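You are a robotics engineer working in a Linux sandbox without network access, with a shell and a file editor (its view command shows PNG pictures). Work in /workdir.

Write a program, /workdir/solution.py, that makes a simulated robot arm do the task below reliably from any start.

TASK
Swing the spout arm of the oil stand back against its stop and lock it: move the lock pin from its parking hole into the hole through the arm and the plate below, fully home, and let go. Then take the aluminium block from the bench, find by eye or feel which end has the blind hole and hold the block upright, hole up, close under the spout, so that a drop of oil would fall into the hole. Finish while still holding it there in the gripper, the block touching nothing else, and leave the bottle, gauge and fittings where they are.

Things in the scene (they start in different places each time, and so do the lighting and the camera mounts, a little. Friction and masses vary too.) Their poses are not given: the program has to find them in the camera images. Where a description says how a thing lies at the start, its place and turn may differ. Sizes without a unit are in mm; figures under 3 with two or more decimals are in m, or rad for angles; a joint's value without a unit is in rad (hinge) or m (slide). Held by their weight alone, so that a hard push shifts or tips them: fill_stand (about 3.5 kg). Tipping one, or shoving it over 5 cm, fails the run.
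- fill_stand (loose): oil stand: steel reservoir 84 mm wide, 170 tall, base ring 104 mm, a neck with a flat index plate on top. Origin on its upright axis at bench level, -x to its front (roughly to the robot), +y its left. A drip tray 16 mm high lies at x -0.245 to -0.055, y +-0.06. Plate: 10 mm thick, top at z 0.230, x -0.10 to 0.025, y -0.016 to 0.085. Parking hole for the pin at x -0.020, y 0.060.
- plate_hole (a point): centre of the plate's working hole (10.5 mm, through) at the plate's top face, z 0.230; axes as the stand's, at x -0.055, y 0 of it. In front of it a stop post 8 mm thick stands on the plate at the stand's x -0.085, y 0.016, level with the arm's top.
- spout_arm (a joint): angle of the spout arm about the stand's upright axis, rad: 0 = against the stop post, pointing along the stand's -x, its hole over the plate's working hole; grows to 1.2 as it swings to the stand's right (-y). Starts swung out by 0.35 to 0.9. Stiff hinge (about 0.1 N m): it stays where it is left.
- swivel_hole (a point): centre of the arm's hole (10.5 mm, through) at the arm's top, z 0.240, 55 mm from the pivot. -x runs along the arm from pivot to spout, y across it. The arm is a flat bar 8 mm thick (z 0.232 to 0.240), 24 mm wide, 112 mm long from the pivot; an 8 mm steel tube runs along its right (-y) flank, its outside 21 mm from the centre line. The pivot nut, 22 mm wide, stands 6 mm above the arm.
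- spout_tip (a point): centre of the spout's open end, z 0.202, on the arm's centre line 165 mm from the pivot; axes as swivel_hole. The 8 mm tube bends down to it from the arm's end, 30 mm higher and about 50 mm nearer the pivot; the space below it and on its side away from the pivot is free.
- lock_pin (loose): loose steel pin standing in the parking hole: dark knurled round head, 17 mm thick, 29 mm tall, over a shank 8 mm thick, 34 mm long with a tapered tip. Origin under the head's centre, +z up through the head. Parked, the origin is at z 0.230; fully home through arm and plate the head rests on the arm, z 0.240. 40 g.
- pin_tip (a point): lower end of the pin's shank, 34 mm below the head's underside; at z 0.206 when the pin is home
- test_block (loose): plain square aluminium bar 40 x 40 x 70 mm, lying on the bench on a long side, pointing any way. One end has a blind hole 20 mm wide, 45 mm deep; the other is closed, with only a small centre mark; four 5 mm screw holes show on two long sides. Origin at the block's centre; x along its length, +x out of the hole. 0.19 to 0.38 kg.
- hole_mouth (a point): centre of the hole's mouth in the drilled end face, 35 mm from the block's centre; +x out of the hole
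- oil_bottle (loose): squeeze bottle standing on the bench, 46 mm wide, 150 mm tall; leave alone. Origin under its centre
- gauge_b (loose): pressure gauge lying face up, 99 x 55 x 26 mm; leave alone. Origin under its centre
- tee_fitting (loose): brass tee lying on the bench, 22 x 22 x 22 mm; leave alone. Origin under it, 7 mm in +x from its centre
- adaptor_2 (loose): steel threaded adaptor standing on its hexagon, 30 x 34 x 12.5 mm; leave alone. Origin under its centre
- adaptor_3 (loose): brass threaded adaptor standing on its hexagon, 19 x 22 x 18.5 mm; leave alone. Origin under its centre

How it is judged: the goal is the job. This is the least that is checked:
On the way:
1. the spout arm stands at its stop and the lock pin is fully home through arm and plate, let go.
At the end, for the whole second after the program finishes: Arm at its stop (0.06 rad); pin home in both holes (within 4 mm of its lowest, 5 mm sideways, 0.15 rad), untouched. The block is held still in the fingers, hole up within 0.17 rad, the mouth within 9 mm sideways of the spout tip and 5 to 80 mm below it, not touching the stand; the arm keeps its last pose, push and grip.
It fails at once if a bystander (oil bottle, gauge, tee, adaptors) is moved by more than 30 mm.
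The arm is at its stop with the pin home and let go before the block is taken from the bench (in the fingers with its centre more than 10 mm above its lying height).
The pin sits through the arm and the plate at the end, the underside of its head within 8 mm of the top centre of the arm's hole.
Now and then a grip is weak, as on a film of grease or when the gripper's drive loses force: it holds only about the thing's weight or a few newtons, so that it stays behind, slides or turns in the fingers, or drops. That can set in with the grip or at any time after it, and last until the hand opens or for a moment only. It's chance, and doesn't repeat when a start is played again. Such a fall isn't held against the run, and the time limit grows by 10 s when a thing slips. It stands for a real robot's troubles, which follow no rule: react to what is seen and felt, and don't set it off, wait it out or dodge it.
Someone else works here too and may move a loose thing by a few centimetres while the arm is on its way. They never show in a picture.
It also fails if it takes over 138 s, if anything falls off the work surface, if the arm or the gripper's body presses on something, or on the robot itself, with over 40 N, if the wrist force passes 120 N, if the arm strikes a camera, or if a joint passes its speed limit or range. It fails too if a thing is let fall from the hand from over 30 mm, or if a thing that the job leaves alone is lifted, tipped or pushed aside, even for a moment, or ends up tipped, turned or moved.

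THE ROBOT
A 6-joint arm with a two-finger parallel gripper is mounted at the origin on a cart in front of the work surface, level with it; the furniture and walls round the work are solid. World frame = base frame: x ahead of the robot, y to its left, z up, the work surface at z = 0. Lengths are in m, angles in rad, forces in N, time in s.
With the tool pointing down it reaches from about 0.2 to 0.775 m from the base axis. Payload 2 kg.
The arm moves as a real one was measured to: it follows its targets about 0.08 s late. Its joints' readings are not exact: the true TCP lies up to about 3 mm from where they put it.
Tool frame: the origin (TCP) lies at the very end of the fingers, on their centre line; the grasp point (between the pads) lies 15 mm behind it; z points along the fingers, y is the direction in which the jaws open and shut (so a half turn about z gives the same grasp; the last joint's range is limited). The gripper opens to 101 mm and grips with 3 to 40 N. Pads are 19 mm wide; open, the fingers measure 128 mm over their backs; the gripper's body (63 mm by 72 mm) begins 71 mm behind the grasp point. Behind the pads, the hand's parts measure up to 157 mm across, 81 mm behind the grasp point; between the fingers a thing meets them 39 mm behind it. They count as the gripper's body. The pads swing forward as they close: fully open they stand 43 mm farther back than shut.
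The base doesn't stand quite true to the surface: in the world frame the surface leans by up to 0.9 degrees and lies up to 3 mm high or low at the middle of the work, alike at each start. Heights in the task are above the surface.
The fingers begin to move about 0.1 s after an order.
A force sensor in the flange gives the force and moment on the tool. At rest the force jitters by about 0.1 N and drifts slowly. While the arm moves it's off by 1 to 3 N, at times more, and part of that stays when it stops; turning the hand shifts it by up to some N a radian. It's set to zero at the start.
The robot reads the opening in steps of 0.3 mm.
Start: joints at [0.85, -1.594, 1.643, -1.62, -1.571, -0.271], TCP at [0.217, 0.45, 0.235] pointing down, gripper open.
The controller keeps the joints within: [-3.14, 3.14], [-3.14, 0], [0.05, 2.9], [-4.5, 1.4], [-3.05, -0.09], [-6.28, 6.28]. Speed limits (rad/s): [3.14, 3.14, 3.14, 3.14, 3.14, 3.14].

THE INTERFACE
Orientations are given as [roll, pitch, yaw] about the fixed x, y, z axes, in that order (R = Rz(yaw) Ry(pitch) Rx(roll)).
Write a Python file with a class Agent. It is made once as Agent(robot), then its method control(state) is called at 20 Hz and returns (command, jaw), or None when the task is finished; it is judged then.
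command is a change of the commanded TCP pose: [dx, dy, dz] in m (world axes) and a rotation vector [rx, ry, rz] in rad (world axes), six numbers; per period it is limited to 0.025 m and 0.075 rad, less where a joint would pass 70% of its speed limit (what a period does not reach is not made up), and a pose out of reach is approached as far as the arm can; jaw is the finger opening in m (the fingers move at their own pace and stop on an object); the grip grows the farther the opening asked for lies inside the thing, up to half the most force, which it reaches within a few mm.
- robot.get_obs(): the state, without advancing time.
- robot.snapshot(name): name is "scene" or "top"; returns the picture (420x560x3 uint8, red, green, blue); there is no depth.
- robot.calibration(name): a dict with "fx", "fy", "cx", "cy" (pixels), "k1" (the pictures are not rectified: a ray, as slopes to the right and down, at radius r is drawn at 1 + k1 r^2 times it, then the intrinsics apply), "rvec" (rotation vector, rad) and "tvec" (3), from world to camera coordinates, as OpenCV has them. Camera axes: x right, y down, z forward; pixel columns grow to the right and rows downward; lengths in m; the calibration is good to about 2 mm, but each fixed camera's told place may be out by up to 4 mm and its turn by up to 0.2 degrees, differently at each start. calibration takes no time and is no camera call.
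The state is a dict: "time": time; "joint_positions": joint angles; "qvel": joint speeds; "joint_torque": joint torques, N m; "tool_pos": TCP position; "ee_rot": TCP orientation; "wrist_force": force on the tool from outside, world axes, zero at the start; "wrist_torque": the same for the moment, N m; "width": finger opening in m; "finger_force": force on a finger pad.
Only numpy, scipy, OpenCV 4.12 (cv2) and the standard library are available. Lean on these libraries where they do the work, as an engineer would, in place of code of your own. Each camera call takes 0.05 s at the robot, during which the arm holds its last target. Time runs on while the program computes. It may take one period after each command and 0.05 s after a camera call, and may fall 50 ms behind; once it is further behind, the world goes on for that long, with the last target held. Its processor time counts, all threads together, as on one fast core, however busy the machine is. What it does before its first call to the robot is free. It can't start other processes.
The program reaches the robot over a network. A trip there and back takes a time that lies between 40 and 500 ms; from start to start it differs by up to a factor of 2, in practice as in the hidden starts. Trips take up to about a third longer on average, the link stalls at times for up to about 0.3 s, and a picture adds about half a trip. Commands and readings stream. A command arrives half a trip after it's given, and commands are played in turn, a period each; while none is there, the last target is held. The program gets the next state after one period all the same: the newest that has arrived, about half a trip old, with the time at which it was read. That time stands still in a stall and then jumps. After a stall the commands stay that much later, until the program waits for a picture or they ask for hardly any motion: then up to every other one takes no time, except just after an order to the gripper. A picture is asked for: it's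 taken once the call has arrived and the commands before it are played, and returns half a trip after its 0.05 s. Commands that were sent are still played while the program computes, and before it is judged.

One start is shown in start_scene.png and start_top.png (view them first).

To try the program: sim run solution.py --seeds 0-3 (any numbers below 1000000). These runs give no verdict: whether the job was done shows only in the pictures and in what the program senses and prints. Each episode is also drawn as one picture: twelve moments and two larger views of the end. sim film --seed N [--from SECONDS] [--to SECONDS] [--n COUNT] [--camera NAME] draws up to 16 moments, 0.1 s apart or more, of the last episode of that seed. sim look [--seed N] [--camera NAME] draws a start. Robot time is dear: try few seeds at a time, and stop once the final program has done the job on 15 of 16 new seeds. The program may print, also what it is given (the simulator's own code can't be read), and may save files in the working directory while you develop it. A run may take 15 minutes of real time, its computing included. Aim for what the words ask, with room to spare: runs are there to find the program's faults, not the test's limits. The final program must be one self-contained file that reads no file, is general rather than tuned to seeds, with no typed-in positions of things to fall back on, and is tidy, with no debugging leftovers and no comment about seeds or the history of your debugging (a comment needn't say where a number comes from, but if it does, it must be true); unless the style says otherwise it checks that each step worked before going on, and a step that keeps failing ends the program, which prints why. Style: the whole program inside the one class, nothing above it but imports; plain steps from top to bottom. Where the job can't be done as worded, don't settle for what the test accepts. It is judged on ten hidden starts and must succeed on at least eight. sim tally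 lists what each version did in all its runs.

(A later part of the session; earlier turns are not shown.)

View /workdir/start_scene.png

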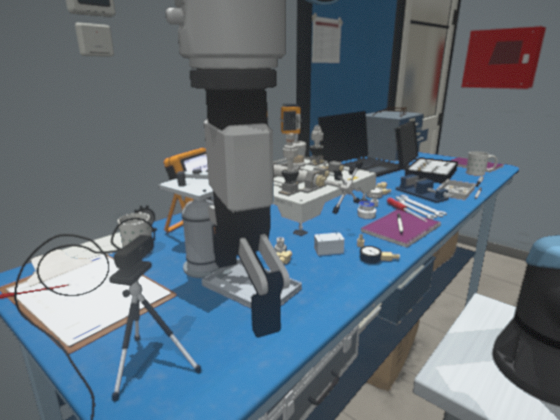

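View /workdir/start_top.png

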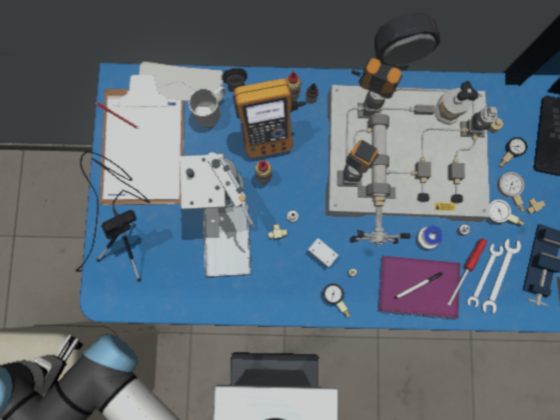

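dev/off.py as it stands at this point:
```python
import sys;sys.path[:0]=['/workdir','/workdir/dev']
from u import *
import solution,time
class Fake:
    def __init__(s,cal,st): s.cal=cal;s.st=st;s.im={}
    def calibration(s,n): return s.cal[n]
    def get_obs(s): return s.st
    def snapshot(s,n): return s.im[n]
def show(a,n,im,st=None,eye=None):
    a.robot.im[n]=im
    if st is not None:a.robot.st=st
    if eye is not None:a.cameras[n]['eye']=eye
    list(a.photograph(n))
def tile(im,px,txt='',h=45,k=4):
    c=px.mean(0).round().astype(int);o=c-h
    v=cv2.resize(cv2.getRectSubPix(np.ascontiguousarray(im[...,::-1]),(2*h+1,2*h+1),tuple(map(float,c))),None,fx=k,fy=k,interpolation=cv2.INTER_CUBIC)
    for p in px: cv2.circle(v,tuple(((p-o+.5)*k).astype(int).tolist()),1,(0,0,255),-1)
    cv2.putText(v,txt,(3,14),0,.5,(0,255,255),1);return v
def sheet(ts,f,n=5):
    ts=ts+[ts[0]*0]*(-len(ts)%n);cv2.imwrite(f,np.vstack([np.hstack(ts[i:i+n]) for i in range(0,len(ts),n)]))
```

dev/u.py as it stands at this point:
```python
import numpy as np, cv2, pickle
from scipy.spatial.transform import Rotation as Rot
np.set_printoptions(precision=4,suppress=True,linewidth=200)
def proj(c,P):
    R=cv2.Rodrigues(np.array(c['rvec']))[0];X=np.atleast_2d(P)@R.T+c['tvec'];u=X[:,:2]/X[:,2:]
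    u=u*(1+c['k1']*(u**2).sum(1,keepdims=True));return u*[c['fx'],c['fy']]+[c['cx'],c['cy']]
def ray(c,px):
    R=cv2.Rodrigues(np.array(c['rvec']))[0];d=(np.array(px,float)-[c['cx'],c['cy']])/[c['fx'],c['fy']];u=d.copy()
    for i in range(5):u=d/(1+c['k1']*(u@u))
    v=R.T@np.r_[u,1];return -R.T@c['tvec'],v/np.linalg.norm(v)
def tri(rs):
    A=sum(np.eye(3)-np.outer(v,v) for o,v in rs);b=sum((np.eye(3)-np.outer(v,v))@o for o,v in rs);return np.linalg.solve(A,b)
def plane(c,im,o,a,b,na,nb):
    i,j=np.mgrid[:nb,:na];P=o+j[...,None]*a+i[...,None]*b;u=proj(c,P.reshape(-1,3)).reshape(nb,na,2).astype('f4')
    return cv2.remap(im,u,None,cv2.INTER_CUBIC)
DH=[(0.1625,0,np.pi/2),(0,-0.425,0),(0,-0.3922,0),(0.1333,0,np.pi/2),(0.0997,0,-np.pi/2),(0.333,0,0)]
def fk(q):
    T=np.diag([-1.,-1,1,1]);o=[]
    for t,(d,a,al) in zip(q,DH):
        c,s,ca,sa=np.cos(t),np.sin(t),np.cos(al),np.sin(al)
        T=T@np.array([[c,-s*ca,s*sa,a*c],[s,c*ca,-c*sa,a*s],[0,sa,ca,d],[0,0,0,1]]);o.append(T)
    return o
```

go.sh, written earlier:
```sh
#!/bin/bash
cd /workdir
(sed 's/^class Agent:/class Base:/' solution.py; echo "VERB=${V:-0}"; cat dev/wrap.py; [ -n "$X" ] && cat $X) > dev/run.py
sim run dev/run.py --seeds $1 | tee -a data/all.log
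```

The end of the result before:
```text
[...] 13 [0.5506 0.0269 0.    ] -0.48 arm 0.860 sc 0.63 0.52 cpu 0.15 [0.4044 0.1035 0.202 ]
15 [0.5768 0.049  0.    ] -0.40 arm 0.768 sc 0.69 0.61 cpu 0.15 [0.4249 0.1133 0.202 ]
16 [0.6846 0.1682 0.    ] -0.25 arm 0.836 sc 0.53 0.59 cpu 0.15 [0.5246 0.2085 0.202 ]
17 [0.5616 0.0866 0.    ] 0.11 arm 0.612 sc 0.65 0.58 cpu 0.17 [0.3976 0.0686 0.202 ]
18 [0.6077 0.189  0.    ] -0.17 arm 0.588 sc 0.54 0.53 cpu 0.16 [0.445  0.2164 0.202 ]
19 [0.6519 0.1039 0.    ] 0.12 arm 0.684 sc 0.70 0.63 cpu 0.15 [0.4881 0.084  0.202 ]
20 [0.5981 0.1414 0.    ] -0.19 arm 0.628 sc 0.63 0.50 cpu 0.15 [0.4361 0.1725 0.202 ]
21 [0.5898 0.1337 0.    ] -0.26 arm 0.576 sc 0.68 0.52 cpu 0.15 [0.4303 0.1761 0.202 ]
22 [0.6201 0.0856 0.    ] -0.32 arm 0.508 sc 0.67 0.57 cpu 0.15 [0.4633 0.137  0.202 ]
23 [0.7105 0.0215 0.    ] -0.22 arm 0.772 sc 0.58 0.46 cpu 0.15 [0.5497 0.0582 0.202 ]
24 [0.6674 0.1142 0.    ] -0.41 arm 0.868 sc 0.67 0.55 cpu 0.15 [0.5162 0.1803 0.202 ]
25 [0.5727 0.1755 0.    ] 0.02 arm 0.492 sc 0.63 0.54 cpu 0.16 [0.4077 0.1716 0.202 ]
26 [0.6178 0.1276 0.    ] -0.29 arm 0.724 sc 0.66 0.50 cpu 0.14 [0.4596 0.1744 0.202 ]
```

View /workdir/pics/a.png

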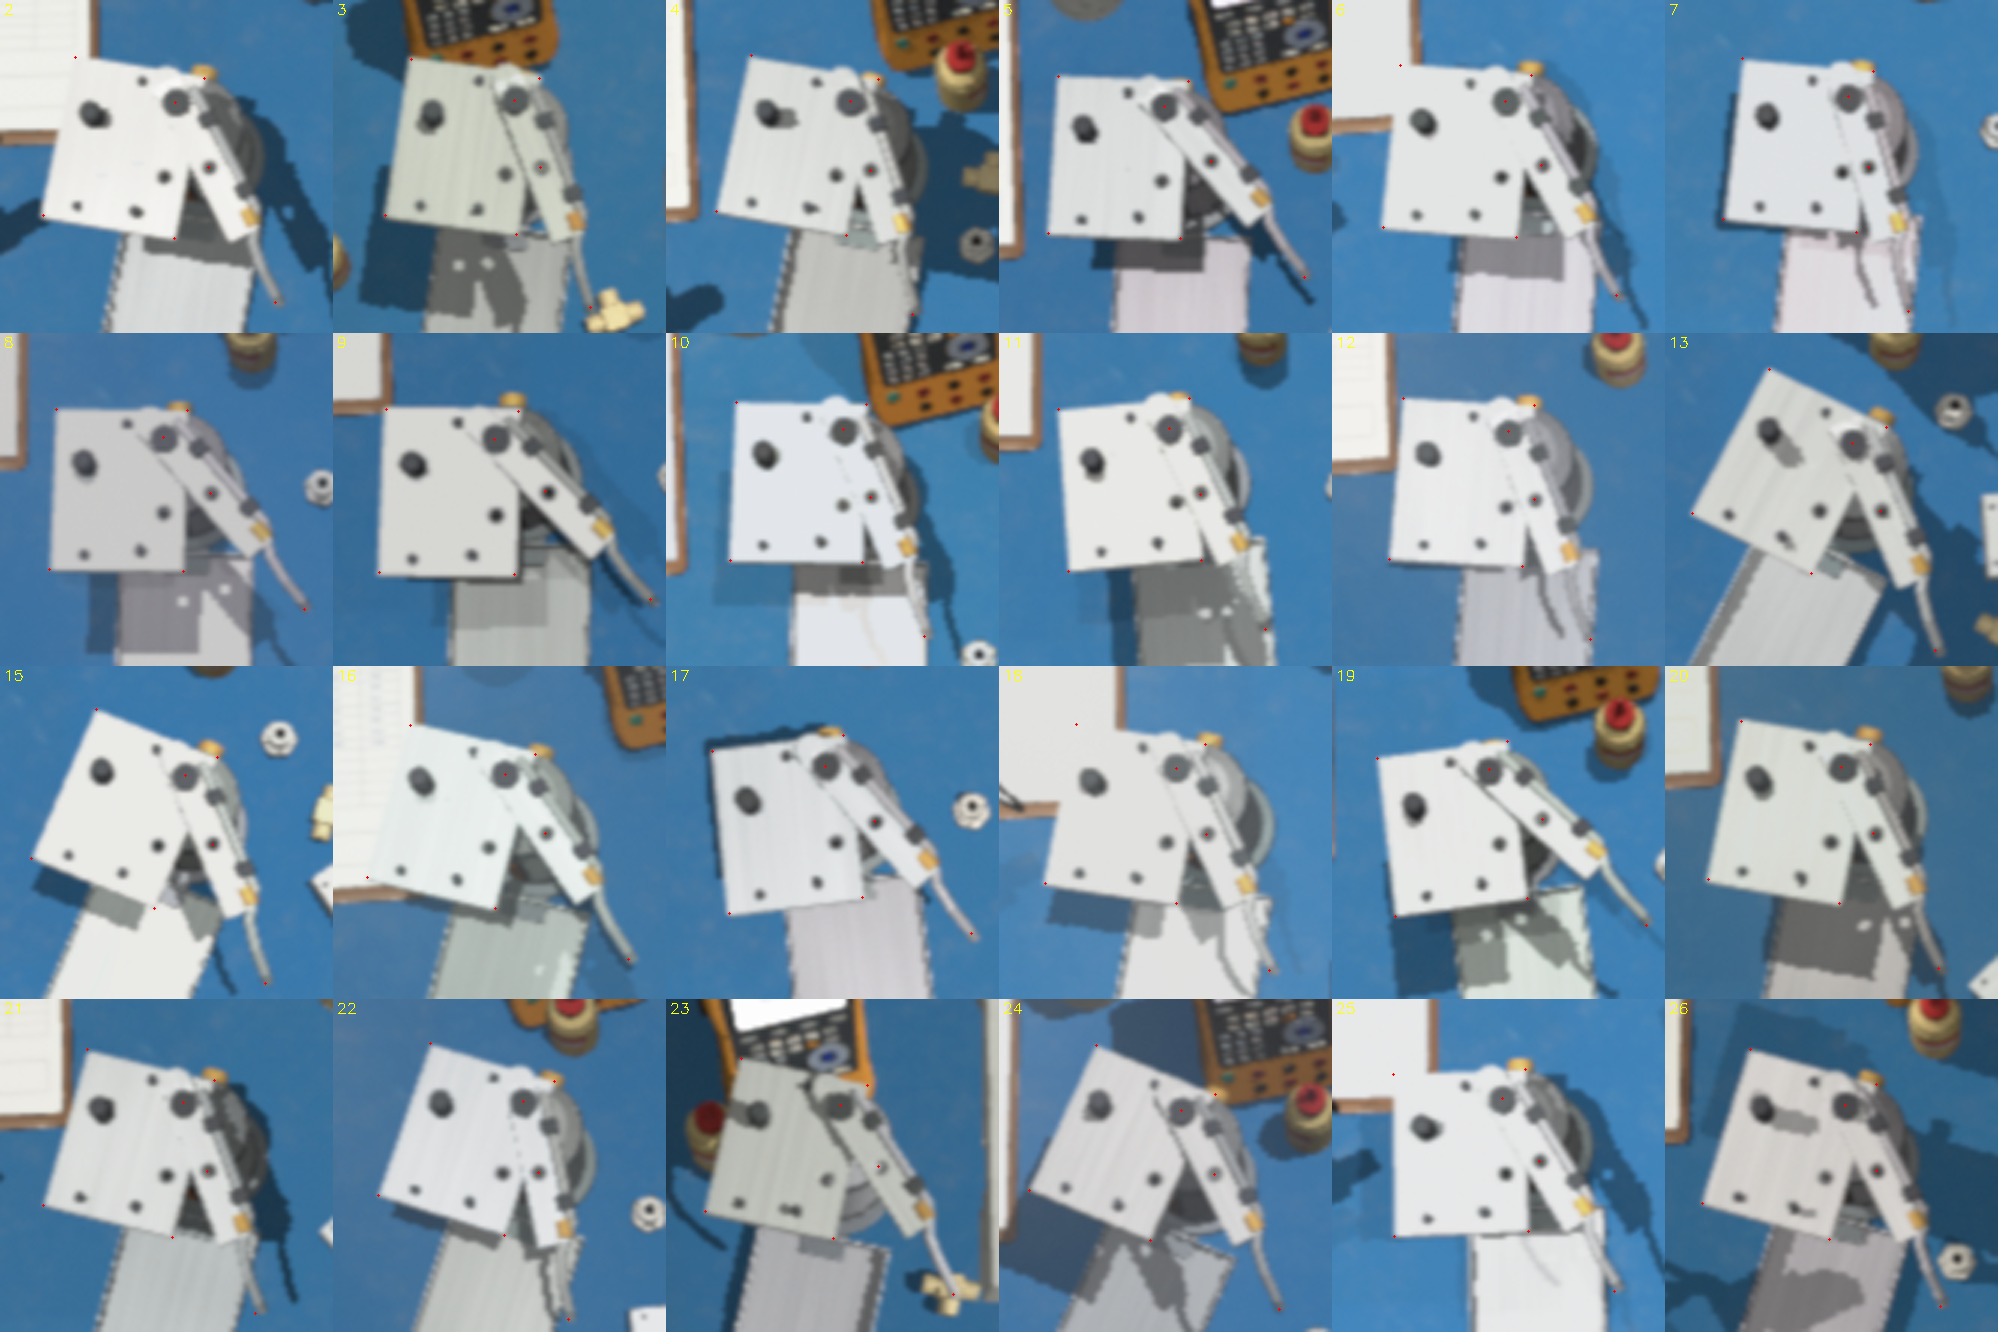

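```bash
cd /workdir; cat > dev/v.py <<'E'
from off import *
# v.py key[,key] [who filter]
ts=[]
for k in sys.argv[1].split(','):
    L=pickle.load(open(f'data/r{k}.pkl','rb'))
    for who,i,px,sc,p in L['fit']:
        if len(sys.argv)>2 and not any(w in who for w in sys.argv[2].split(',')): continue
        ts.append(tile(L['ph'][i][1],px,'%s %s #%d t%.0f %.2f'%(k,who,i,L['ph'][i][2]['time'],sc),40,4))
sheet(ts,'pics/a.png',6)
E
cat > dev/tr.py <<'E'
from u import *
import sys
L=pickle.load(open(f'data/r{sys.argv[1]}.pkl','rb'));a,b=map(float,sys.argv[2:4]);n=int(sys.argv[4]) if len(sys.argv)>4 else 2
for st,T,j in L['st'][::n]:
    if a<=st['time']<=b: print('%.2f'%st['time'],np.round(st['tool_pos']*1e3,1),np.round((T[:3,3]-st['tool_pos'])*1e3,1),'F',st['wrist_force'].round(1),'w %.1f/%.0f ff %.1f'%(st['width']*1e3,j*1e3,st['finger_force']),st['joint_positions'].round(2) if len(sys.argv)>5 else '')
E
V=1 dev/go.sh 0
```

```text
seed 0: ran (37.42 s, 0.23 s of it while the program computed)
  peaks (forces smoothed over 0.04 s; joint_speed as a share of its limit): {'wrist_N': 5.74, 'joint_speed': 0.36}
  printed:
    LOG 850367
          fit fit_stand ('top',) [ 0.5795  0.2094  0.      0.      0.     -0.1596] d [ 0.2 -0.2  0. ] 0.627 cpu 0.01
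        fit_stand -> 0.6274 cpu 0.02
        find_stand -> 0.6274 cpu 0.10
          fit align_cameras ('top',) [ 0.4312  0.2744  0.1906 -3.1416 -0.8     1.1404] d [3.3 0.  0.6] 0.724 cpu 0.00
          fit align_cameras ('scene',) [ 0.4252  0.2718  0.1904 -3.1416 -0.8     1.1404] d [-2.6 -2.5  0.4] 0.603 cpu 0.00
        align_cameras -> None cpu 0.01
          fit fit_stand ('top', 'scene') [ 0.5763  0.2091 -0.0022  0.      0.     -0.1607] d [-3.2 -0.3 -2.2] 0.593 cpu 0.02
        fit_stand -> 0.5931 cpu 0.02
        fit_arm -> 0.5565 cpu 0.01
    0.5-3.5 survey_stand -> None stand [ 0.611   0.1731 -0.0022  0.      0.     -0.1607] arm 0.6200
    9.4-13.5 feel -> False tcp [0.5345 0.1599 0.2218] w -0.0000
    3.5-14.5 swing_arm -> None tcp [0.5305 0.1451 0.2778] w -0.0000
          fit align_cameras ('top',) [ 0.4253  0.2745  0.1879 -3.1416 -0.8     1.1392] d [0.6 0.3 0.1] 0.719 cpu 0.01
          fit align_cameras ('scene',) [ 0.425   0.2744  0.1877 -3.1416 -0.8     1.1392] d [ 0.3  0.3 -0.1] 0.672 cpu 0.00
        align_cameras -> None cpu 0.01
          fit fit_stand ('top', 'scene') [ 0.5785  0.2133 -0.0015  0.      0.     -0.209 ] d [2.2 4.2 0.7] 0.543 cpu 0.02
        fit_stand -> 0.5434 cpu 0.02
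        fit_arm -> 0.5214 cpu 0.01
    14.5-17.4 survey_stand -> None stand [ 0.6114  0.1756 -0.0015  0.      0.     -0.209 ] arm -0.0320
    17.4-25.2 take_pin -> None tcp [0.6043 0.2384 0.2975] w 0.0159
    26.8-31.6 feel -> False tcp [0.5576 0.187  0.2445] w 0.0159
    25.2-32.8 insert_pin -> None tcp [0.5576 0.187  0.2895] w 0.0341
          fit align_cameras ('top',) [ 0.4292  0.2846  0.1883 -3.1416 -0.8     1.091 ] d [-1.  -1.  -0.2] 0.722 cpu 0.00
          fit align_cameras ('scene',) [ 0.4302  0.2855  0.1886 -3.1416 -0.8     1.091 ] d [-0.1 -0.1  0.1] 0.567 cpu 0.00
        align_cameras -> None cpu 0.01
          fit fit_stand ('top', 'scene') [ 0.5794  0.2136 -0.0017  0.      0.     -0.2057] d [ 1.   0.4 -0.2] 0.564 cpu 0.02
        fit_stand -> 0.5636 cpu 0.02
        fit_arm -> 0.3861 cpu 0.01
    32.8-35.9 survey_stand -> None stand [ 0.6125  0.1761 -0.0017  0.      0.     -0.2057] arm -0.0200
seed 0 drawn, picture: /workdir/pics/film_3_0.png
1 run
```

```bash
cd /workdir; python3 dev/v.py 850367; python3 dev/tr.py 850367 7 14 2; python3 dev/tr.py 850367 21 32 3
```

View /workdir/pics/a.png

View /workdir/pics/film_3_0.png

```text
7.08 [562.7 101.7 269.5] [ -0.1   0.  -36.2] F [-5.3 -1.   1. ] w -0.0/0 ff 0.0 
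7.20 [562.7 101.7 260.4] [ -0.1   0.  -33.3] F [-5.3 -0.7  0.4] w -0.0/0 ff 0.0 
7.28 [562.6 101.7 253.5] [ -0.   -0.  -30.3] F [-5.  -1.4 -0.2] w -0.0/0 ff 0.0 
7.39 [562.6 101.7 244.7] [ -0.   -0.  -22.9] F [-5.3 -1.   1.2] w -0.0/0 ff 0.0 
7.48 [562.6 101.7 237.1] [ -0.6   1.2 -15.4] F [-4.9 -0.8  0.1] w -0.0/0 ff 0.0 
7.59 [562.6 101.7 229.6] [-1.8  3.7 -7.8] F [-5.1 -1.1 -0.3] w -0.0/0 ff 0.0 
7.69 [562.5 101.7 224.6] [-3.   6.1 -2.9] F [-5.2 -0.8  0.2] w -0.0/0 ff 0.0 
7.79 [562.5 101.7 222.2] [-4.2  8.6 -0.4] F [-4.9 -0.7 -0.2] w -0.0/0 ff 0.0 
7.88 [562.4 102.  221.7] [-5.4 10.8  0. ] F [-4.7 -1.2  0.2] w -0.0/0 ff 0.0 
7.97 [561.5 104.  221.7] [-6.6 10.8  0. ] F [-5.5 -1.7  0. ] w -0.0/0 ff 0.0 
8.09 [560.1 106.8 221.7] [-7.3 10.   0. ] F [-5.  -1.   0.3] w -0.0/0 ff 0.0 
8.19 [558.9 109.3 221.8] [-8.1  9.7  0. ] F [-5.1 -1.2  0.2] w -0.0/0 ff 0.0 
8.28 [558.1 110.6 221.8] [-9.3 10.6 -0. ] F [-5.3 -4.1  0.1] w 0.0/0 ff 1.0 
8.35 [557.  112.1 221.7] [-10.   11.4   0. ] F [-6.5 -5.9  0.7] w -0.0/0 ff 1.3 
8.47 [554.4 114.6 221.7] [-9.2 11.3  0.1] F [-6.  -5.2 -0. ] w -0.0/0 ff 1.4 
8.57 [552.3 116.7 221.7] [-8.8 11.6  0.1] F [-5.7 -5.  -1.2] w -0.0/0 ff 1.4 
8.68 [550.1 119.1 221.6] [-8.2 11.7  0.1] F [-5.7 -4.8 -1.4] w -0.0/0 ff 1.4 
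8.78 [548.2 121.3 221.6] [-7.8 12.   0.1] F [-4.5 -4.2 -0.9] w -0.0/0 ff 1.4 
8.89 [546.2 123.9 221.6] [-7.2 12.1  0.2] F [-5.7 -4.4 -1.2] w -0.0/0 ff 1.4 
8.99 [544.5 126.3 221.6] [-6.7 12.3  0.2] F [-5.4 -4.4 -0.6] w -0.0/0 ff 1.4 
9.07 [543.2 128.1 221.6] [-6.7 13.2  0.2] F [-5.6 -4.4 -1.3] w -0.0/0 ff 1.4 
9.18 [541.4 131.  221.5] [-5.9 13.   0.2] F [-4.9 -3.8 -1.3] w -0.0/0 ff 1.3 
9.29 [539.8 133.8 221.5] [-5.4 13.   0.2] F [-3.9 -3.6 -2.4] w -0.0/0 ff 1.3 
9.39 [538.4 136.5 221.5] [-4.9 13.2  0.2] F [-5.1 -3.1 -1.9] w -0.0/0 ff 1.3 
9.45 [537.6 138.  221.5] [-4.5 13.   0.3] F [-4.2 -3.  -1.8] w -0.0/0 ff 1.3 
9.58 [536.  141.6 221.5] [-2.9  9.4  0.3] F [-3.9 -2.9 -2.1] w -0.0/0 ff 1.3 
9.68 [535.  144.2 221.5] [-1.9  6.9  0.3] F [-3.4 -3.6 -1.8] w -0.0/0 ff 1.2 
9.79 [533.9 147.4 221.5] [-0.8  3.6  0.3] F [-3.7 -2.3 -2.4] w -0.0/0 ff 1.2 
9.88 [533.1 149.9 221.5] [-0.   1.1  0.3] F [-3.5 -2.4 -2.2] w -0.0/0 ff 1.1 
9.97 [532.9 150.8 221.5] [0.2 0.3 0.2] F [-3.3 -2.4 -1.7] w -0.0/0 ff 1.0 
10.03 [532.9 150.8 221.5] [0.2 0.4 0.2] F [-3.2 -2.4 -2.2] w -0.0/0 ff 1.0 
10.14 [532.9 150.8 221.5] [0.3 0.7 0.2] F [-3.4 -2.3 -1.7] w -0.0/0 ff 1.0 
10.27 [532.9 150.8 221.5] [0.3 1.  0.2] F [-3.1 -2.2 -1.9] w -0.0/0 ff 1.0 
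10.38 [532.9 150.8 221.5] [0.3 1.3 0.2] F [-3.  -2.4 -1.5] w -0.0/0 ff 1.0 
10.47 [532.9 150.8 221.5] [0.4 1.5 0.2] F [-3.2 -2.7 -1.6] w -0.0/0 ff 1.1 
10.57 [532.9 151.1 221.5] [0.4 1.6 0.2] F [-3.9 -2.6 -1.5] w -0.0/0 ff 1.1 
10.69 [532.9 151.4 221.5] [0.5 1.5 0.3] F [-4.  -2.5 -1.2] w -0.0/0 ff 1.2 
10.79 [532.9 151.7 221.5] [0.5 1.6 0.3] F [-4.8 -2.8 -1.3] w -0.0/0 ff 1.3 
10.87 [532.9 151.9 221.5] [0.6 1.6 0.3] F [-4.9 -2.6 -1. ] w -0.0/0 ff 1.3 
10.99 [532.9 152.2 221.5] [0.6 1.6 0.3] F [-5.4 -2.3 -1.4] w -0.0/0 ff 1.4 
11.09 [533.  152.5 221.5] [0.6 1.6 0.3] F [-5.5 -2.5 -1.1] w -0.0/0 ff 1.4 
11.19 [533.  152.9 221.5] [0.6 1.5 0.3] F [-6.1 -2.7 -1.1] w -0.0/0 ff 1.6 
11.26 [533.  153.  221.5] [0.6 1.7 0.3] F [-6.4 -4.2 -0.9] w -0.0/0 ff 2.1 
11.39 [533.1 153.3 221.5] [0.6 1.7 0.3] F [-6.2 -3.7 -0.9] w -0.0/0 ff 2.0 
11.49 [533.1 153.6 221.5] [0.6 1.7 0.3] F [-6.2 -3.9 -1.2] w -0.0/0 ff 2.1 
11.55 [533.2 153.7 221.5] [0.6 1.8 0.3] F [-5.8 -3.7 -1. ] w -0.0/0 ff 2.2 
11.68 [533.2 154.1 221.5] [0.6 1.7 0.3] F [-5.7 -3.9 -0.8] w -0.0/0 ff 2.2 
11.76 [533.3 154.3 221.5] [0.6 1.8 0.3] F [-5.7 -4.1 -0.9] w -0.0/0 ff 2.2 
11.88 [533.4 154.6 221.5] [0.6 1.8 0.3] F [-5.5 -4.2 -1.3] w -0.0/0 ff 2.2 
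11.97 [533.4 154.9 221.5] [0.6 1.8 0.3] F [-5.1 -4.4 -1.4] w -0.0/0 ff 2.2 
12.08 [533.5 155.3 221.5] [0.6 1.7 0.3] F [-5.2 -4.  -1.1] w -0.0/0 ff 2.1 
12.18 [533.5 155.5 221.5] [0.6 1.8 0.3] F [-5.2 -4.1 -1.3] w -0.0/0 ff 2.2 
12.26 [533.6 155.8 221.5] [0.6 1.8 0.3] F [-5.2 -3.5 -1.2] w -0.0/0 ff 2.1 
12.39 [533.6 156.2 221.5] [0.6 1.7 0.3] F [-5.4 -3.8 -1. ] w -0.0/0 ff 2.2 
12.49 [533.7 156.5 221.5] [0.6 1.7 0.3] F [-5.2 -3.7 -0.8] w -0.0/0 ff 2.2 
12.56 [533.7 156.7 221.5] [0.6 1.8 0.3] F [-5.3 -3.8 -1.1] w -0.0/0 ff 2.2 
12.69 [533.8 157.  221.5] [0.6 1.7 0.3] F [-5.3 -3.9 -1.1] w -0.0/0 ff 2.2 
12.78 [533.8 157.3 221.5] [0.6 1.7 0.3] F [-5.1 -3.6 -0.9] w -0.0/0 ff 2.2 
12.88 [533.9 157.5 221.5] [0.6 1.8 0.3] F [-5.  -3.8 -0.8] w -0.0/0 ff 2.2 
12.97 [533.9 157.8 221.5] [0.6 1.9 0.3] F [-4.9 -4.3 -0.7] w -0.0/0 ff 2.2 
13.09 [534.  158.1 221.5] [0.6 1.8 0.2] F [-4.9 -3.9 -0.9] w -0.0/0 ff 2.2 
13.18 [534.  158.4 221.5] [0.5 1.5 0.3] F [-5.  -3.9 -0.9] w -0.0/0 ff 2.2 
13.29 [534.1 158.7 221.5] [0.5 1.2 0.3] F [-5.2 -4.3 -1.1] w -0.0/0 ff 2.2 
13.38 [534.1 159.  221.5] [0.4 1.  0.3] F [-5.1 -4.2 -1. ] w -0.0/0 ff 2.2 
13.45 [534.1 159.2 221.5] [0.4 0.7 0.3] F [-5.7 -3.9 -0.7] w -0.0/0 ff 2.2 
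13.58 [534.2 159.4 221.5] [ 0.  -0.5  0.4] F [-5.5 -3.9 -0.8] w -0.0/0 ff 2.2 
13.69 [534.2 159.4 221.5] [-0.7 -3.3  0.8] F [-5.3 -3.8 -0.7] w -0.0/0 ff 2.2 
13.77 [534.2 159.4 221.5] [-1.8 -6.8  1.4] F [-5.6 -4.  -0.8] w -0.0/0 ff 2.2 
13.89 [534.2 159.3 221.5] [ -2.7 -10.    1.9] F [-5.3 -3.6 -1.3] w -0.0/0 ff 2.1 
13.98 [534.  158.8 221.7] [ -3.2 -11.5   2. ] F [-3.   0.   0.2] w -0.0/0 ff 0.2 
21.04 [604.2 238.4 239.9] [ 0.   0.  -6.4] F [-2.  -0.   0.1] w 36.1/36 ff 0.0 
21.19 [604.3 238.5 234.5] [ 0. -0. -1.] F [-1.3  0.3  0.7] w 36.1/36 ff 0.0 
21.35 [604.3 238.4 233.4] [0. 0. 0.] F [-1.7  0.4  0.6] w 36.1/36 ff 0.0 
21.50 [604.3 238.5 233.5] [ 0. -0.  0.] F [-1.7  0.7  0.5] w 36.1/30 ff 0.0 
21.62 [604.3 238.4 233.5] [ 0. -0.  0.] F [-1.7  0.7  0.6] w 36.1/27 ff 0.0 
21.80 [604.3 238.5 233.5] [ 0. -0.  0.] F [-1.5  0.6  0.6] w 36.1/23 ff 0.0 
21.92 [604.3 238.4 233.5] [ 0. -0.  0.] F [-1.7  0.7  0.8] w 36.1/20 ff 0.0 
22.09 [604.3 238.4 233.5] [ 0. -0.  0.] F [-1.7  0.8  0.7] w 27.0/17 ff 0.0 
22.15 [604.3 238.4 233.5] [ 0. -0.  0.] F [-1.9  0.9  0.5] w 25.6/13 ff 0.0 
22.39 [604.3 238.5 233.5] [ 0. -0.  0.] F [-1.6  0.5  0.5] w 20.2/10 ff 0.0 
22.52 [604.3 238.4 233.5] [ 0. -0.  0.] F [-1.6  0.7  0.5] w 19.0/9 ff 0.0 
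22.68 [604.3 238.5 233.5] [-0. -0. -0.] F [-1.6  0.3  1.5] w 16.8/9 ff 1.4 
22.82 [604.3 238.5 233.7] [-0.1 -0.  -0.2] F [-1.7  1.1  2. ] w 15.9/9 ff 17.5 
22.98 [604.3 238.5 233.7] [-0.1 -0.  -0.2] F [-1.7  0.7  2.2] w 15.9/9 ff 17.5 
23.15 [604.3 238.5 233.7] [-0.1 -0.   0.7] F [-1.7  0.8  2.1] w 15.9/9 ff 17.5 
23.30 [604.3 238.5 233.7] [-0.  -0.   5.1] F [-1.7  0.8  2.3] w 15.9/9 ff 17.5 
23.43 [604.3 238.5 233.7] [-0.  -0.  12.7] F [-1.5  0.6  2.3] w 15.9/9 ff 17.5 
23.53 [604.3 238.5 233.7] [-0.1 -0.  22.6] F [-1.9  0.9  2.3] w 15.9/9 ff 17.5 
23.75 [604.2 238.4 235.1] [ 0.1  0.  32.3] F [-2.   0.7 -0.6] w 15.9/9 ff 17.3 
23.90 [604.2 238.4 240.2] [ 0.1  0.  38. ] F [-1.4  0.6 -1.2] w 15.9/9 ff 17.3 
24.04 [604.2 238.4 247.9] [ 0.   0.  39.6] F [-1.8  0.7 -1.4] w 15.9/9 ff 17.3 
24.06 [604.2 238.4 248.9] [ 0.   0.  45.1] F [-1.8  0.4 -1.9] w 15.9/9 ff 17.3 
24.35 [604.3 238.4 269.7] [ 0.  -0.  27.5] F [-1.2  0.2 -0.3] w 15.9/9 ff 17.3 
24.48 [604.4 238.5 277.9] [-0.1 -0.  19.6] F [-2.1  0.5 -1.3] w 15.9/9 ff 17.3 
25.27 [604.3 238.5 297.4] [-1.2 -1.4  0. ] F [-1.4  0.1 -1.2] w 15.9/9 ff 17.3 
25.39 [604.3 238.4 297.4] [-7.5 -8.3  0. ] F [-1.4  0.2 -1.1] w 15.9/9 ff 17.3 
25.57 [604.2 238.2 297.4] [-17.5 -19.2   0.1] F [-1.2 -0.  -1.4] w 15.9/9 ff 17.3 
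25.72 [601.6 235.5 297.4] [-26.4 -29.1   0.1] F [-1.9  1.4 -0.1] w 15.9/9 ff 17.3 
25.78 [599.1 232.8 297.3] [-34.  -37.5   0.2] F [-1.1  1.4 -0.2] w 15.9/9 ff 17.3 
26.01 [585.  217.2 297.4] [-26.2 -28.8   0.1] F [-2.9 -0.7  0. ] w 15.9/9 ff 17.3 
26.15 [582.7 214.7 297.6] [-25.1 -27.7  -0.3] F [-0.3  1.3 -0.6] w 15.9/9 ff 17.3 
26.28 [575.2 206.5 297.3] [-17.6 -19.4  -3.3] F [-1.7  1.3 -0.6] w 15.9/9 ff 17.3 
26.43 [565.3 195.5 297.5] [-7.7 -8.5 -9. ] F [-1.3 -0.6 -0.5] w 15.9/9 ff 17.3 
26.61 [558.5 188.  297.5] [ -0.9  -1.  -14.1] F [-1.7  0.1 -0.3] w 15.9/9 ff 17.3 
26.75 [557.6 187.  297. ] [ -0.    0.  -15.5] F [-1.3  0.1 -0.4] w 15.9/9 ff 17.3 
26.91 [557.6 187.  293.1] [ -0.    0.  -11.6] F [-1.7  0.9 -0.3] w 15.9/9 ff 17.3 
26.92 [557.6 187.  292.8] [ -0.   -0.  -11.4] F [-1.6  0.5 -0.3] w 15.9/9 ff 17.3 
27.18 [557.5 187.  283.5] [ 0.  -0.  -2.1] F [-1.5  0.4  0.1] w 15.9/9 ff 17.3 
27.35 [557.5 187.  281.4] [ 0.1 -0.   0. ] F [-1.2  0.2 -0.6] w 15.9/9 ff 17.3 
27.52 [557.6 187.  281.4] [ 0.  -0.  -1.4] F [-1.2  0.6 -0.2] w 15.9/9 ff 17.3 
27.67 [557.6 187.  281.4] [ 0.   0.  -2.9] F [-1.4  0.3 -0.3] w 15.9/9 ff 17.3 
27.78 [557.6 187.  281.4] [ 0.   0.  -4.4] F [-1.3  0.6 -0. ] w 15.9/9 ff 17.3 
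27.92 [557.6 187.  280.4] [ 0.  -0.  -4.8] F [-1.4  0.3 -0. ] w 15.9/9 ff 17.3 
28.11 [557.6 187.  278.5] [ 0.  -0.  -4.4] F [-1.6  0.3 -0.1] w 15.9/9 ff 17.3 
28.26 [557.6 187.  277. ] [ 0.  -0.  -4.4] F [-2.   0.6 -0.4] w 15.9/9 ff 17.3 
28.40 [557.6 187.  275.6] [ 0.  -0.  -4.5] F [-1.4  0.4  0.3] w 15.9/9 ff 17.3 
28.42 [557.6 187.  275.4] [ 0.  -0.  -5.8] F [-1.8  0.5  0.5] w 15.9/9 ff 17.3 
28.71 [557.5 187.  272.7] [ 0.   0.  -4.5] F [-1.2  0.8 -0.4] w 15.9/9 ff 17.3 
28.84 [557.6 187.  272.5] [ 0.   0.  -5.9] F [-1.2  1.1 -0.1] w 15.9/9 ff 17.3 
28.99 [557.6 187.  271.6] [ 0.   0.  -6.4] F [-1.1  0.3  0.2] w 15.9/9 ff 17.3 
29.17 [557.6 187.  269.8] [ 0.  -0.  -6.1] F [-1.4 -0.2 -0.1] w 15.9/9 ff 17.3 
29.31 [557.6 187.  268.4] [ 0.   0.  -6.2] F [-1.7  0.2  0.2] w 15.9/9 ff 17.3 
29.47 [557.6 187.  266.9] [ 0.  -0.  -6.1] F [-1.4  0.5  0. ] w 15.9/9 ff 17.3 
29.62 [557.6 187.  265.4] [ 0.   0.  -6.1] F [-2.   0.7 -0.6] w 15.9/9 ff 17.3 
29.76 [557.6 187.  264. ] [ 0.  -0.  -6.2] F [-1.5  0.9  0.2] w 15.9/9 ff 17.3 
29.92 [557.6 187.  262.4] [ 0.  -0.  -6.1] F [-1.7  0.9 -0.1] w 15.9/9 ff 17.3 
30.04 [557.6 187.  261.2] [ 0.  -0.  -6.4] F [-1.5  0.   0.1] w 15.9/9 ff 17.3 
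30.15 [557.6 187.  260.1] [ 0.   0.  -6.8] F [-1.7  0.2  0.4] w 15.9/9 ff 17.3 
30.37 [557.6 187.  258. ] [ 0.  -0.  -6.1] F [-1.3  0.4 -0.1] w 15.9/9 ff 17.3 
30.52 [557.6 187.  256.5] [ 0.  -0.  -6.1] F [-1.2  0.   0.1] w 15.9/9 ff 17.3 
30.67 [557.6 187.  255. ] [ 0.  -0.  -6.1] F [-1.6  0.3  0.3] w 15.9/9 ff 17.3 
30.82 [557.6 187.  253.6] [ 0.   0.  -6.1] F [-1.5  0.2  0.5] w 15.9/9 ff 17.3 
30.97 [557.6 187.  252.1] [ 0.  -0.  -6.1] F [-1.8  0.3  0.1] w 15.9/9 ff 17.3 
31.07 [557.6 187.  251. ] [ 0.   0.  -6.5] F [-1.8  0.   0.1] w 15.9/9 ff 17.3 
31.26 [557.6 187.  249.2] [ 0.   0.  -4.7] F [-1.3  0.5 -0.3] w 15.9/9 ff 17.3 
31.40 [557.6 187.  247.8] [ 0.   0.  -3.3] F [-1.4  0.3  0. ] w 15.9/9 ff 17.3 
31.57 [557.6 187.  246.2] [ 0.   0.  -1.7] F [-1.7  0.3  0.4] w 15.9/34 ff 17.3 
31.72 [557.6 187.  244.7] [ 0.  -0.  -0.2] F [-1.5  0.6 -0.1] w 15.9/34 ff 17.3 
31.82 [557.5 187.  244.4] [0. 0. 0.] F [-1.4  0.4  0.3] w 15.9/34 ff 17.3 
32.00 [557.6 187.  244.4] [ 0. -0.  0.] F [-1.4  0.4  0.6] w 19.0/34 ff 0.0
```

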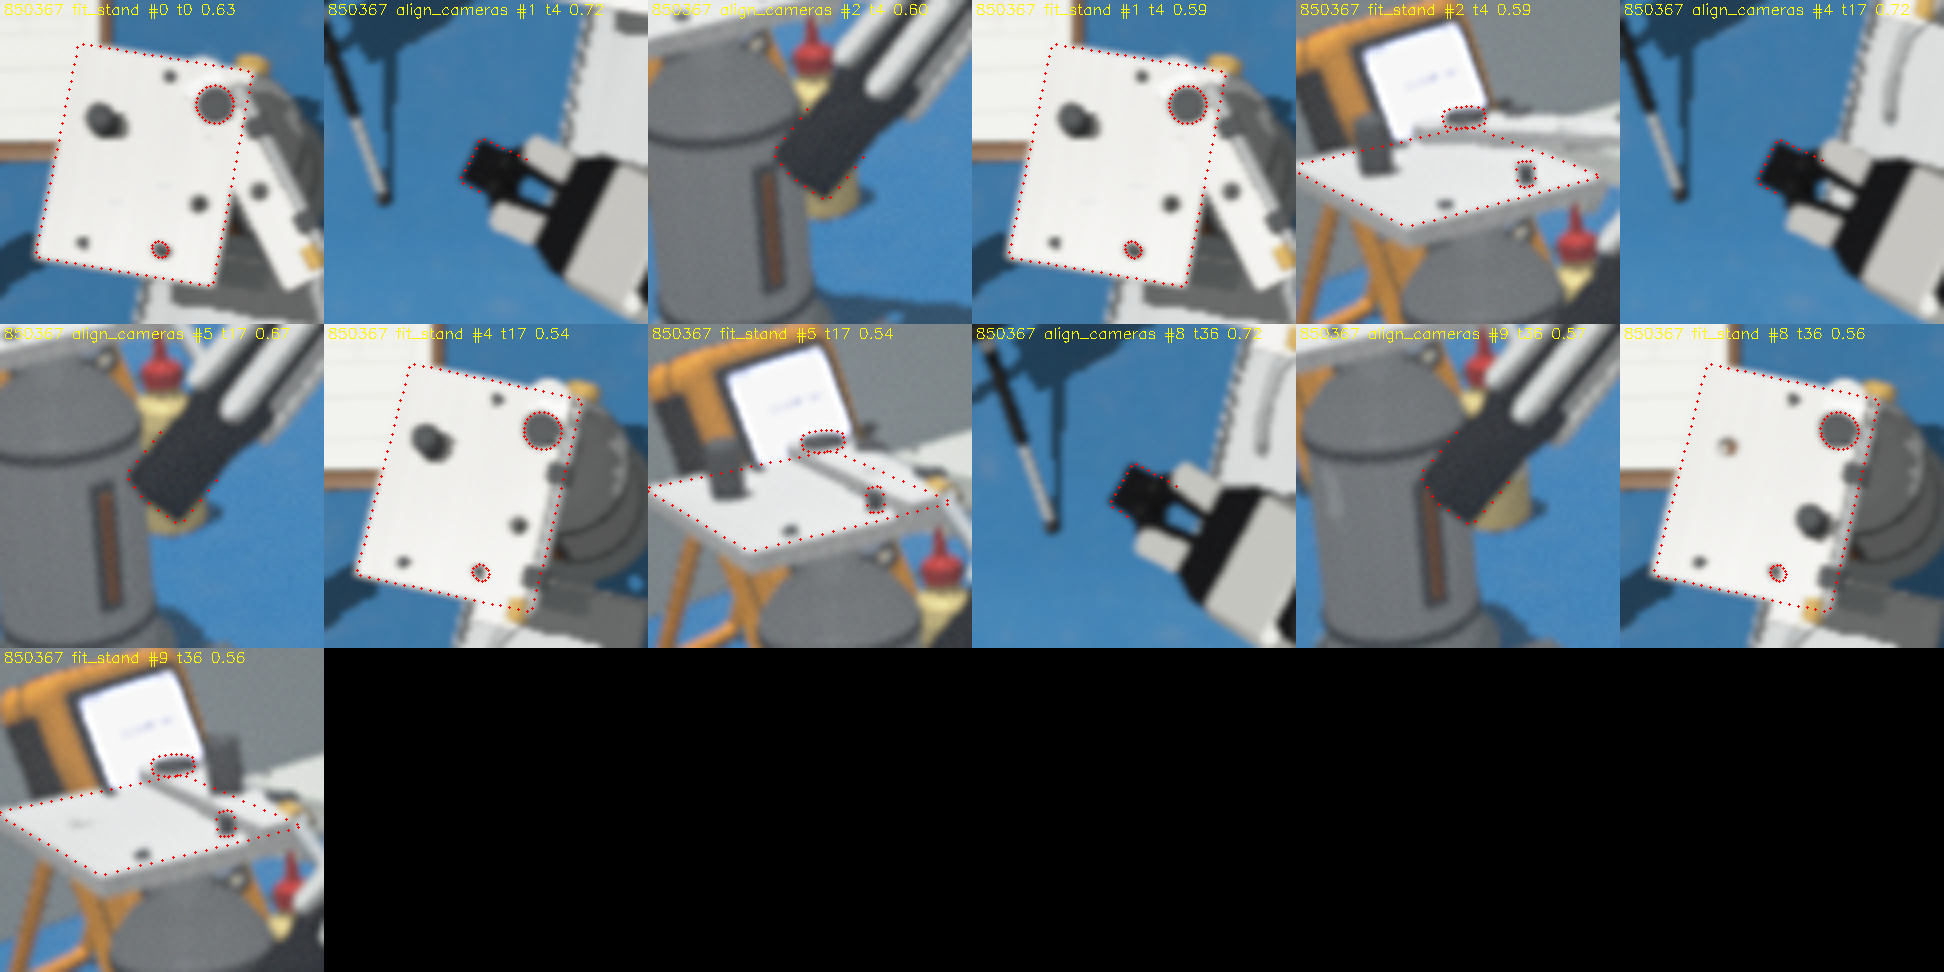

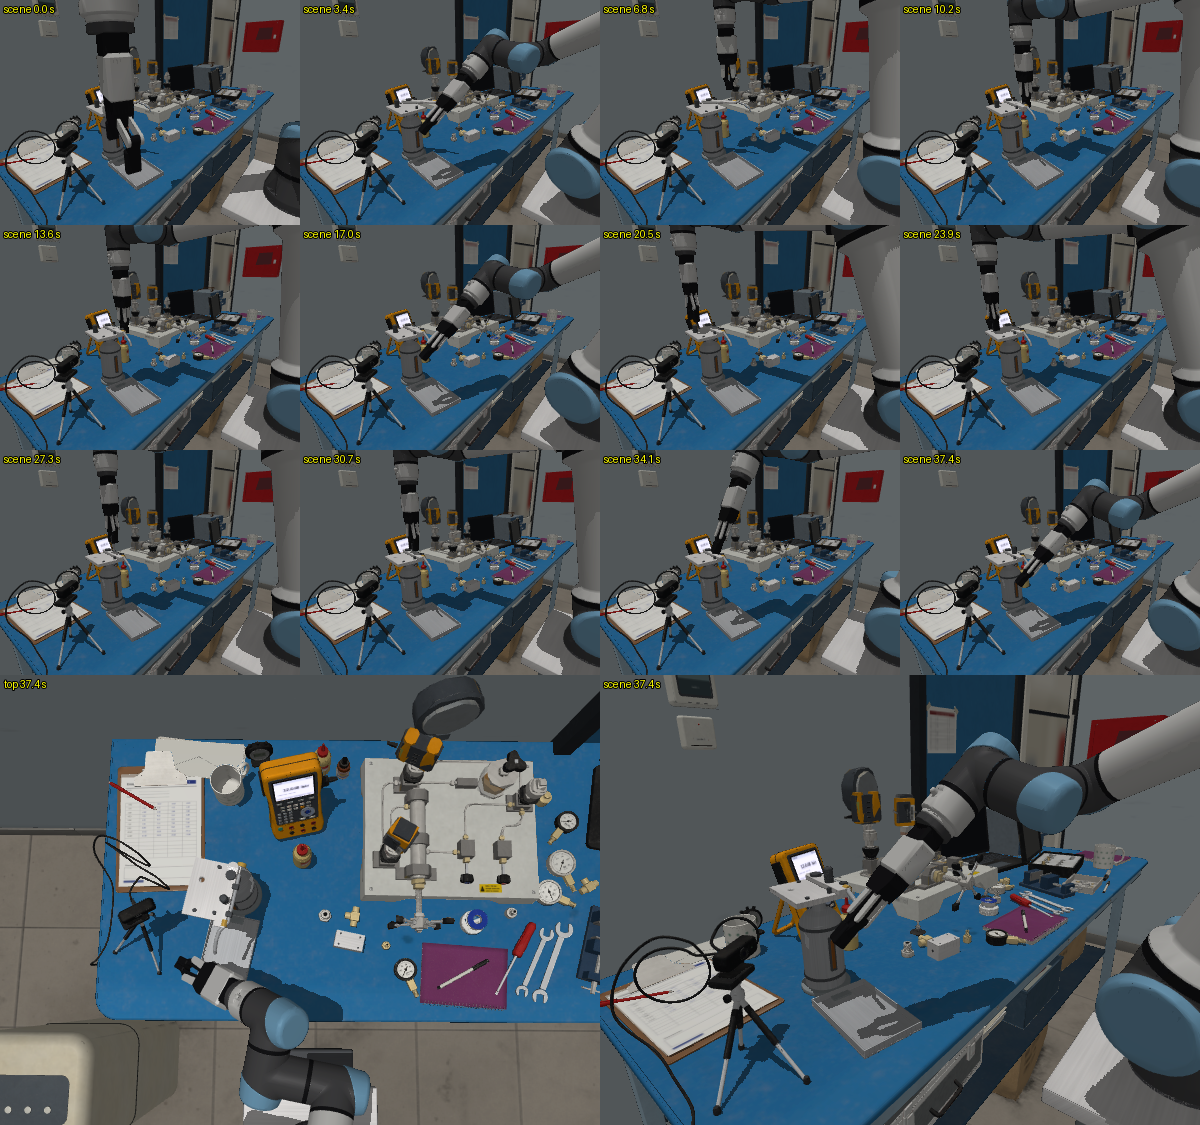

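```bash
cd /workdir; cat > dev/ph.py <<'E'
from off import *
L=pickle.load(open(f'data/r{sys.argv[1]}.pkl','rb'));ts=[];h=int(sys.argv[3]) if len(sys.argv)>3 else 50
for i in (map(int,sys.argv[2].split(',')) if ':' not in sys.argv[2] else range(int(sys.argv[2][:-1]),len(L['ph']))):
    n,im,st,eye=L['ph'][i];ts.append(tile(im,proj(L['cal'][n],st['tool_pos']),'#%d t%.1f'%(i,st['time']),h,max(1,250//h)))
sheet(ts,'pics/b.png',4)
E
python3 dev/ph.py 850367 3,6,7,9
```

View /workdir/pics/b.png

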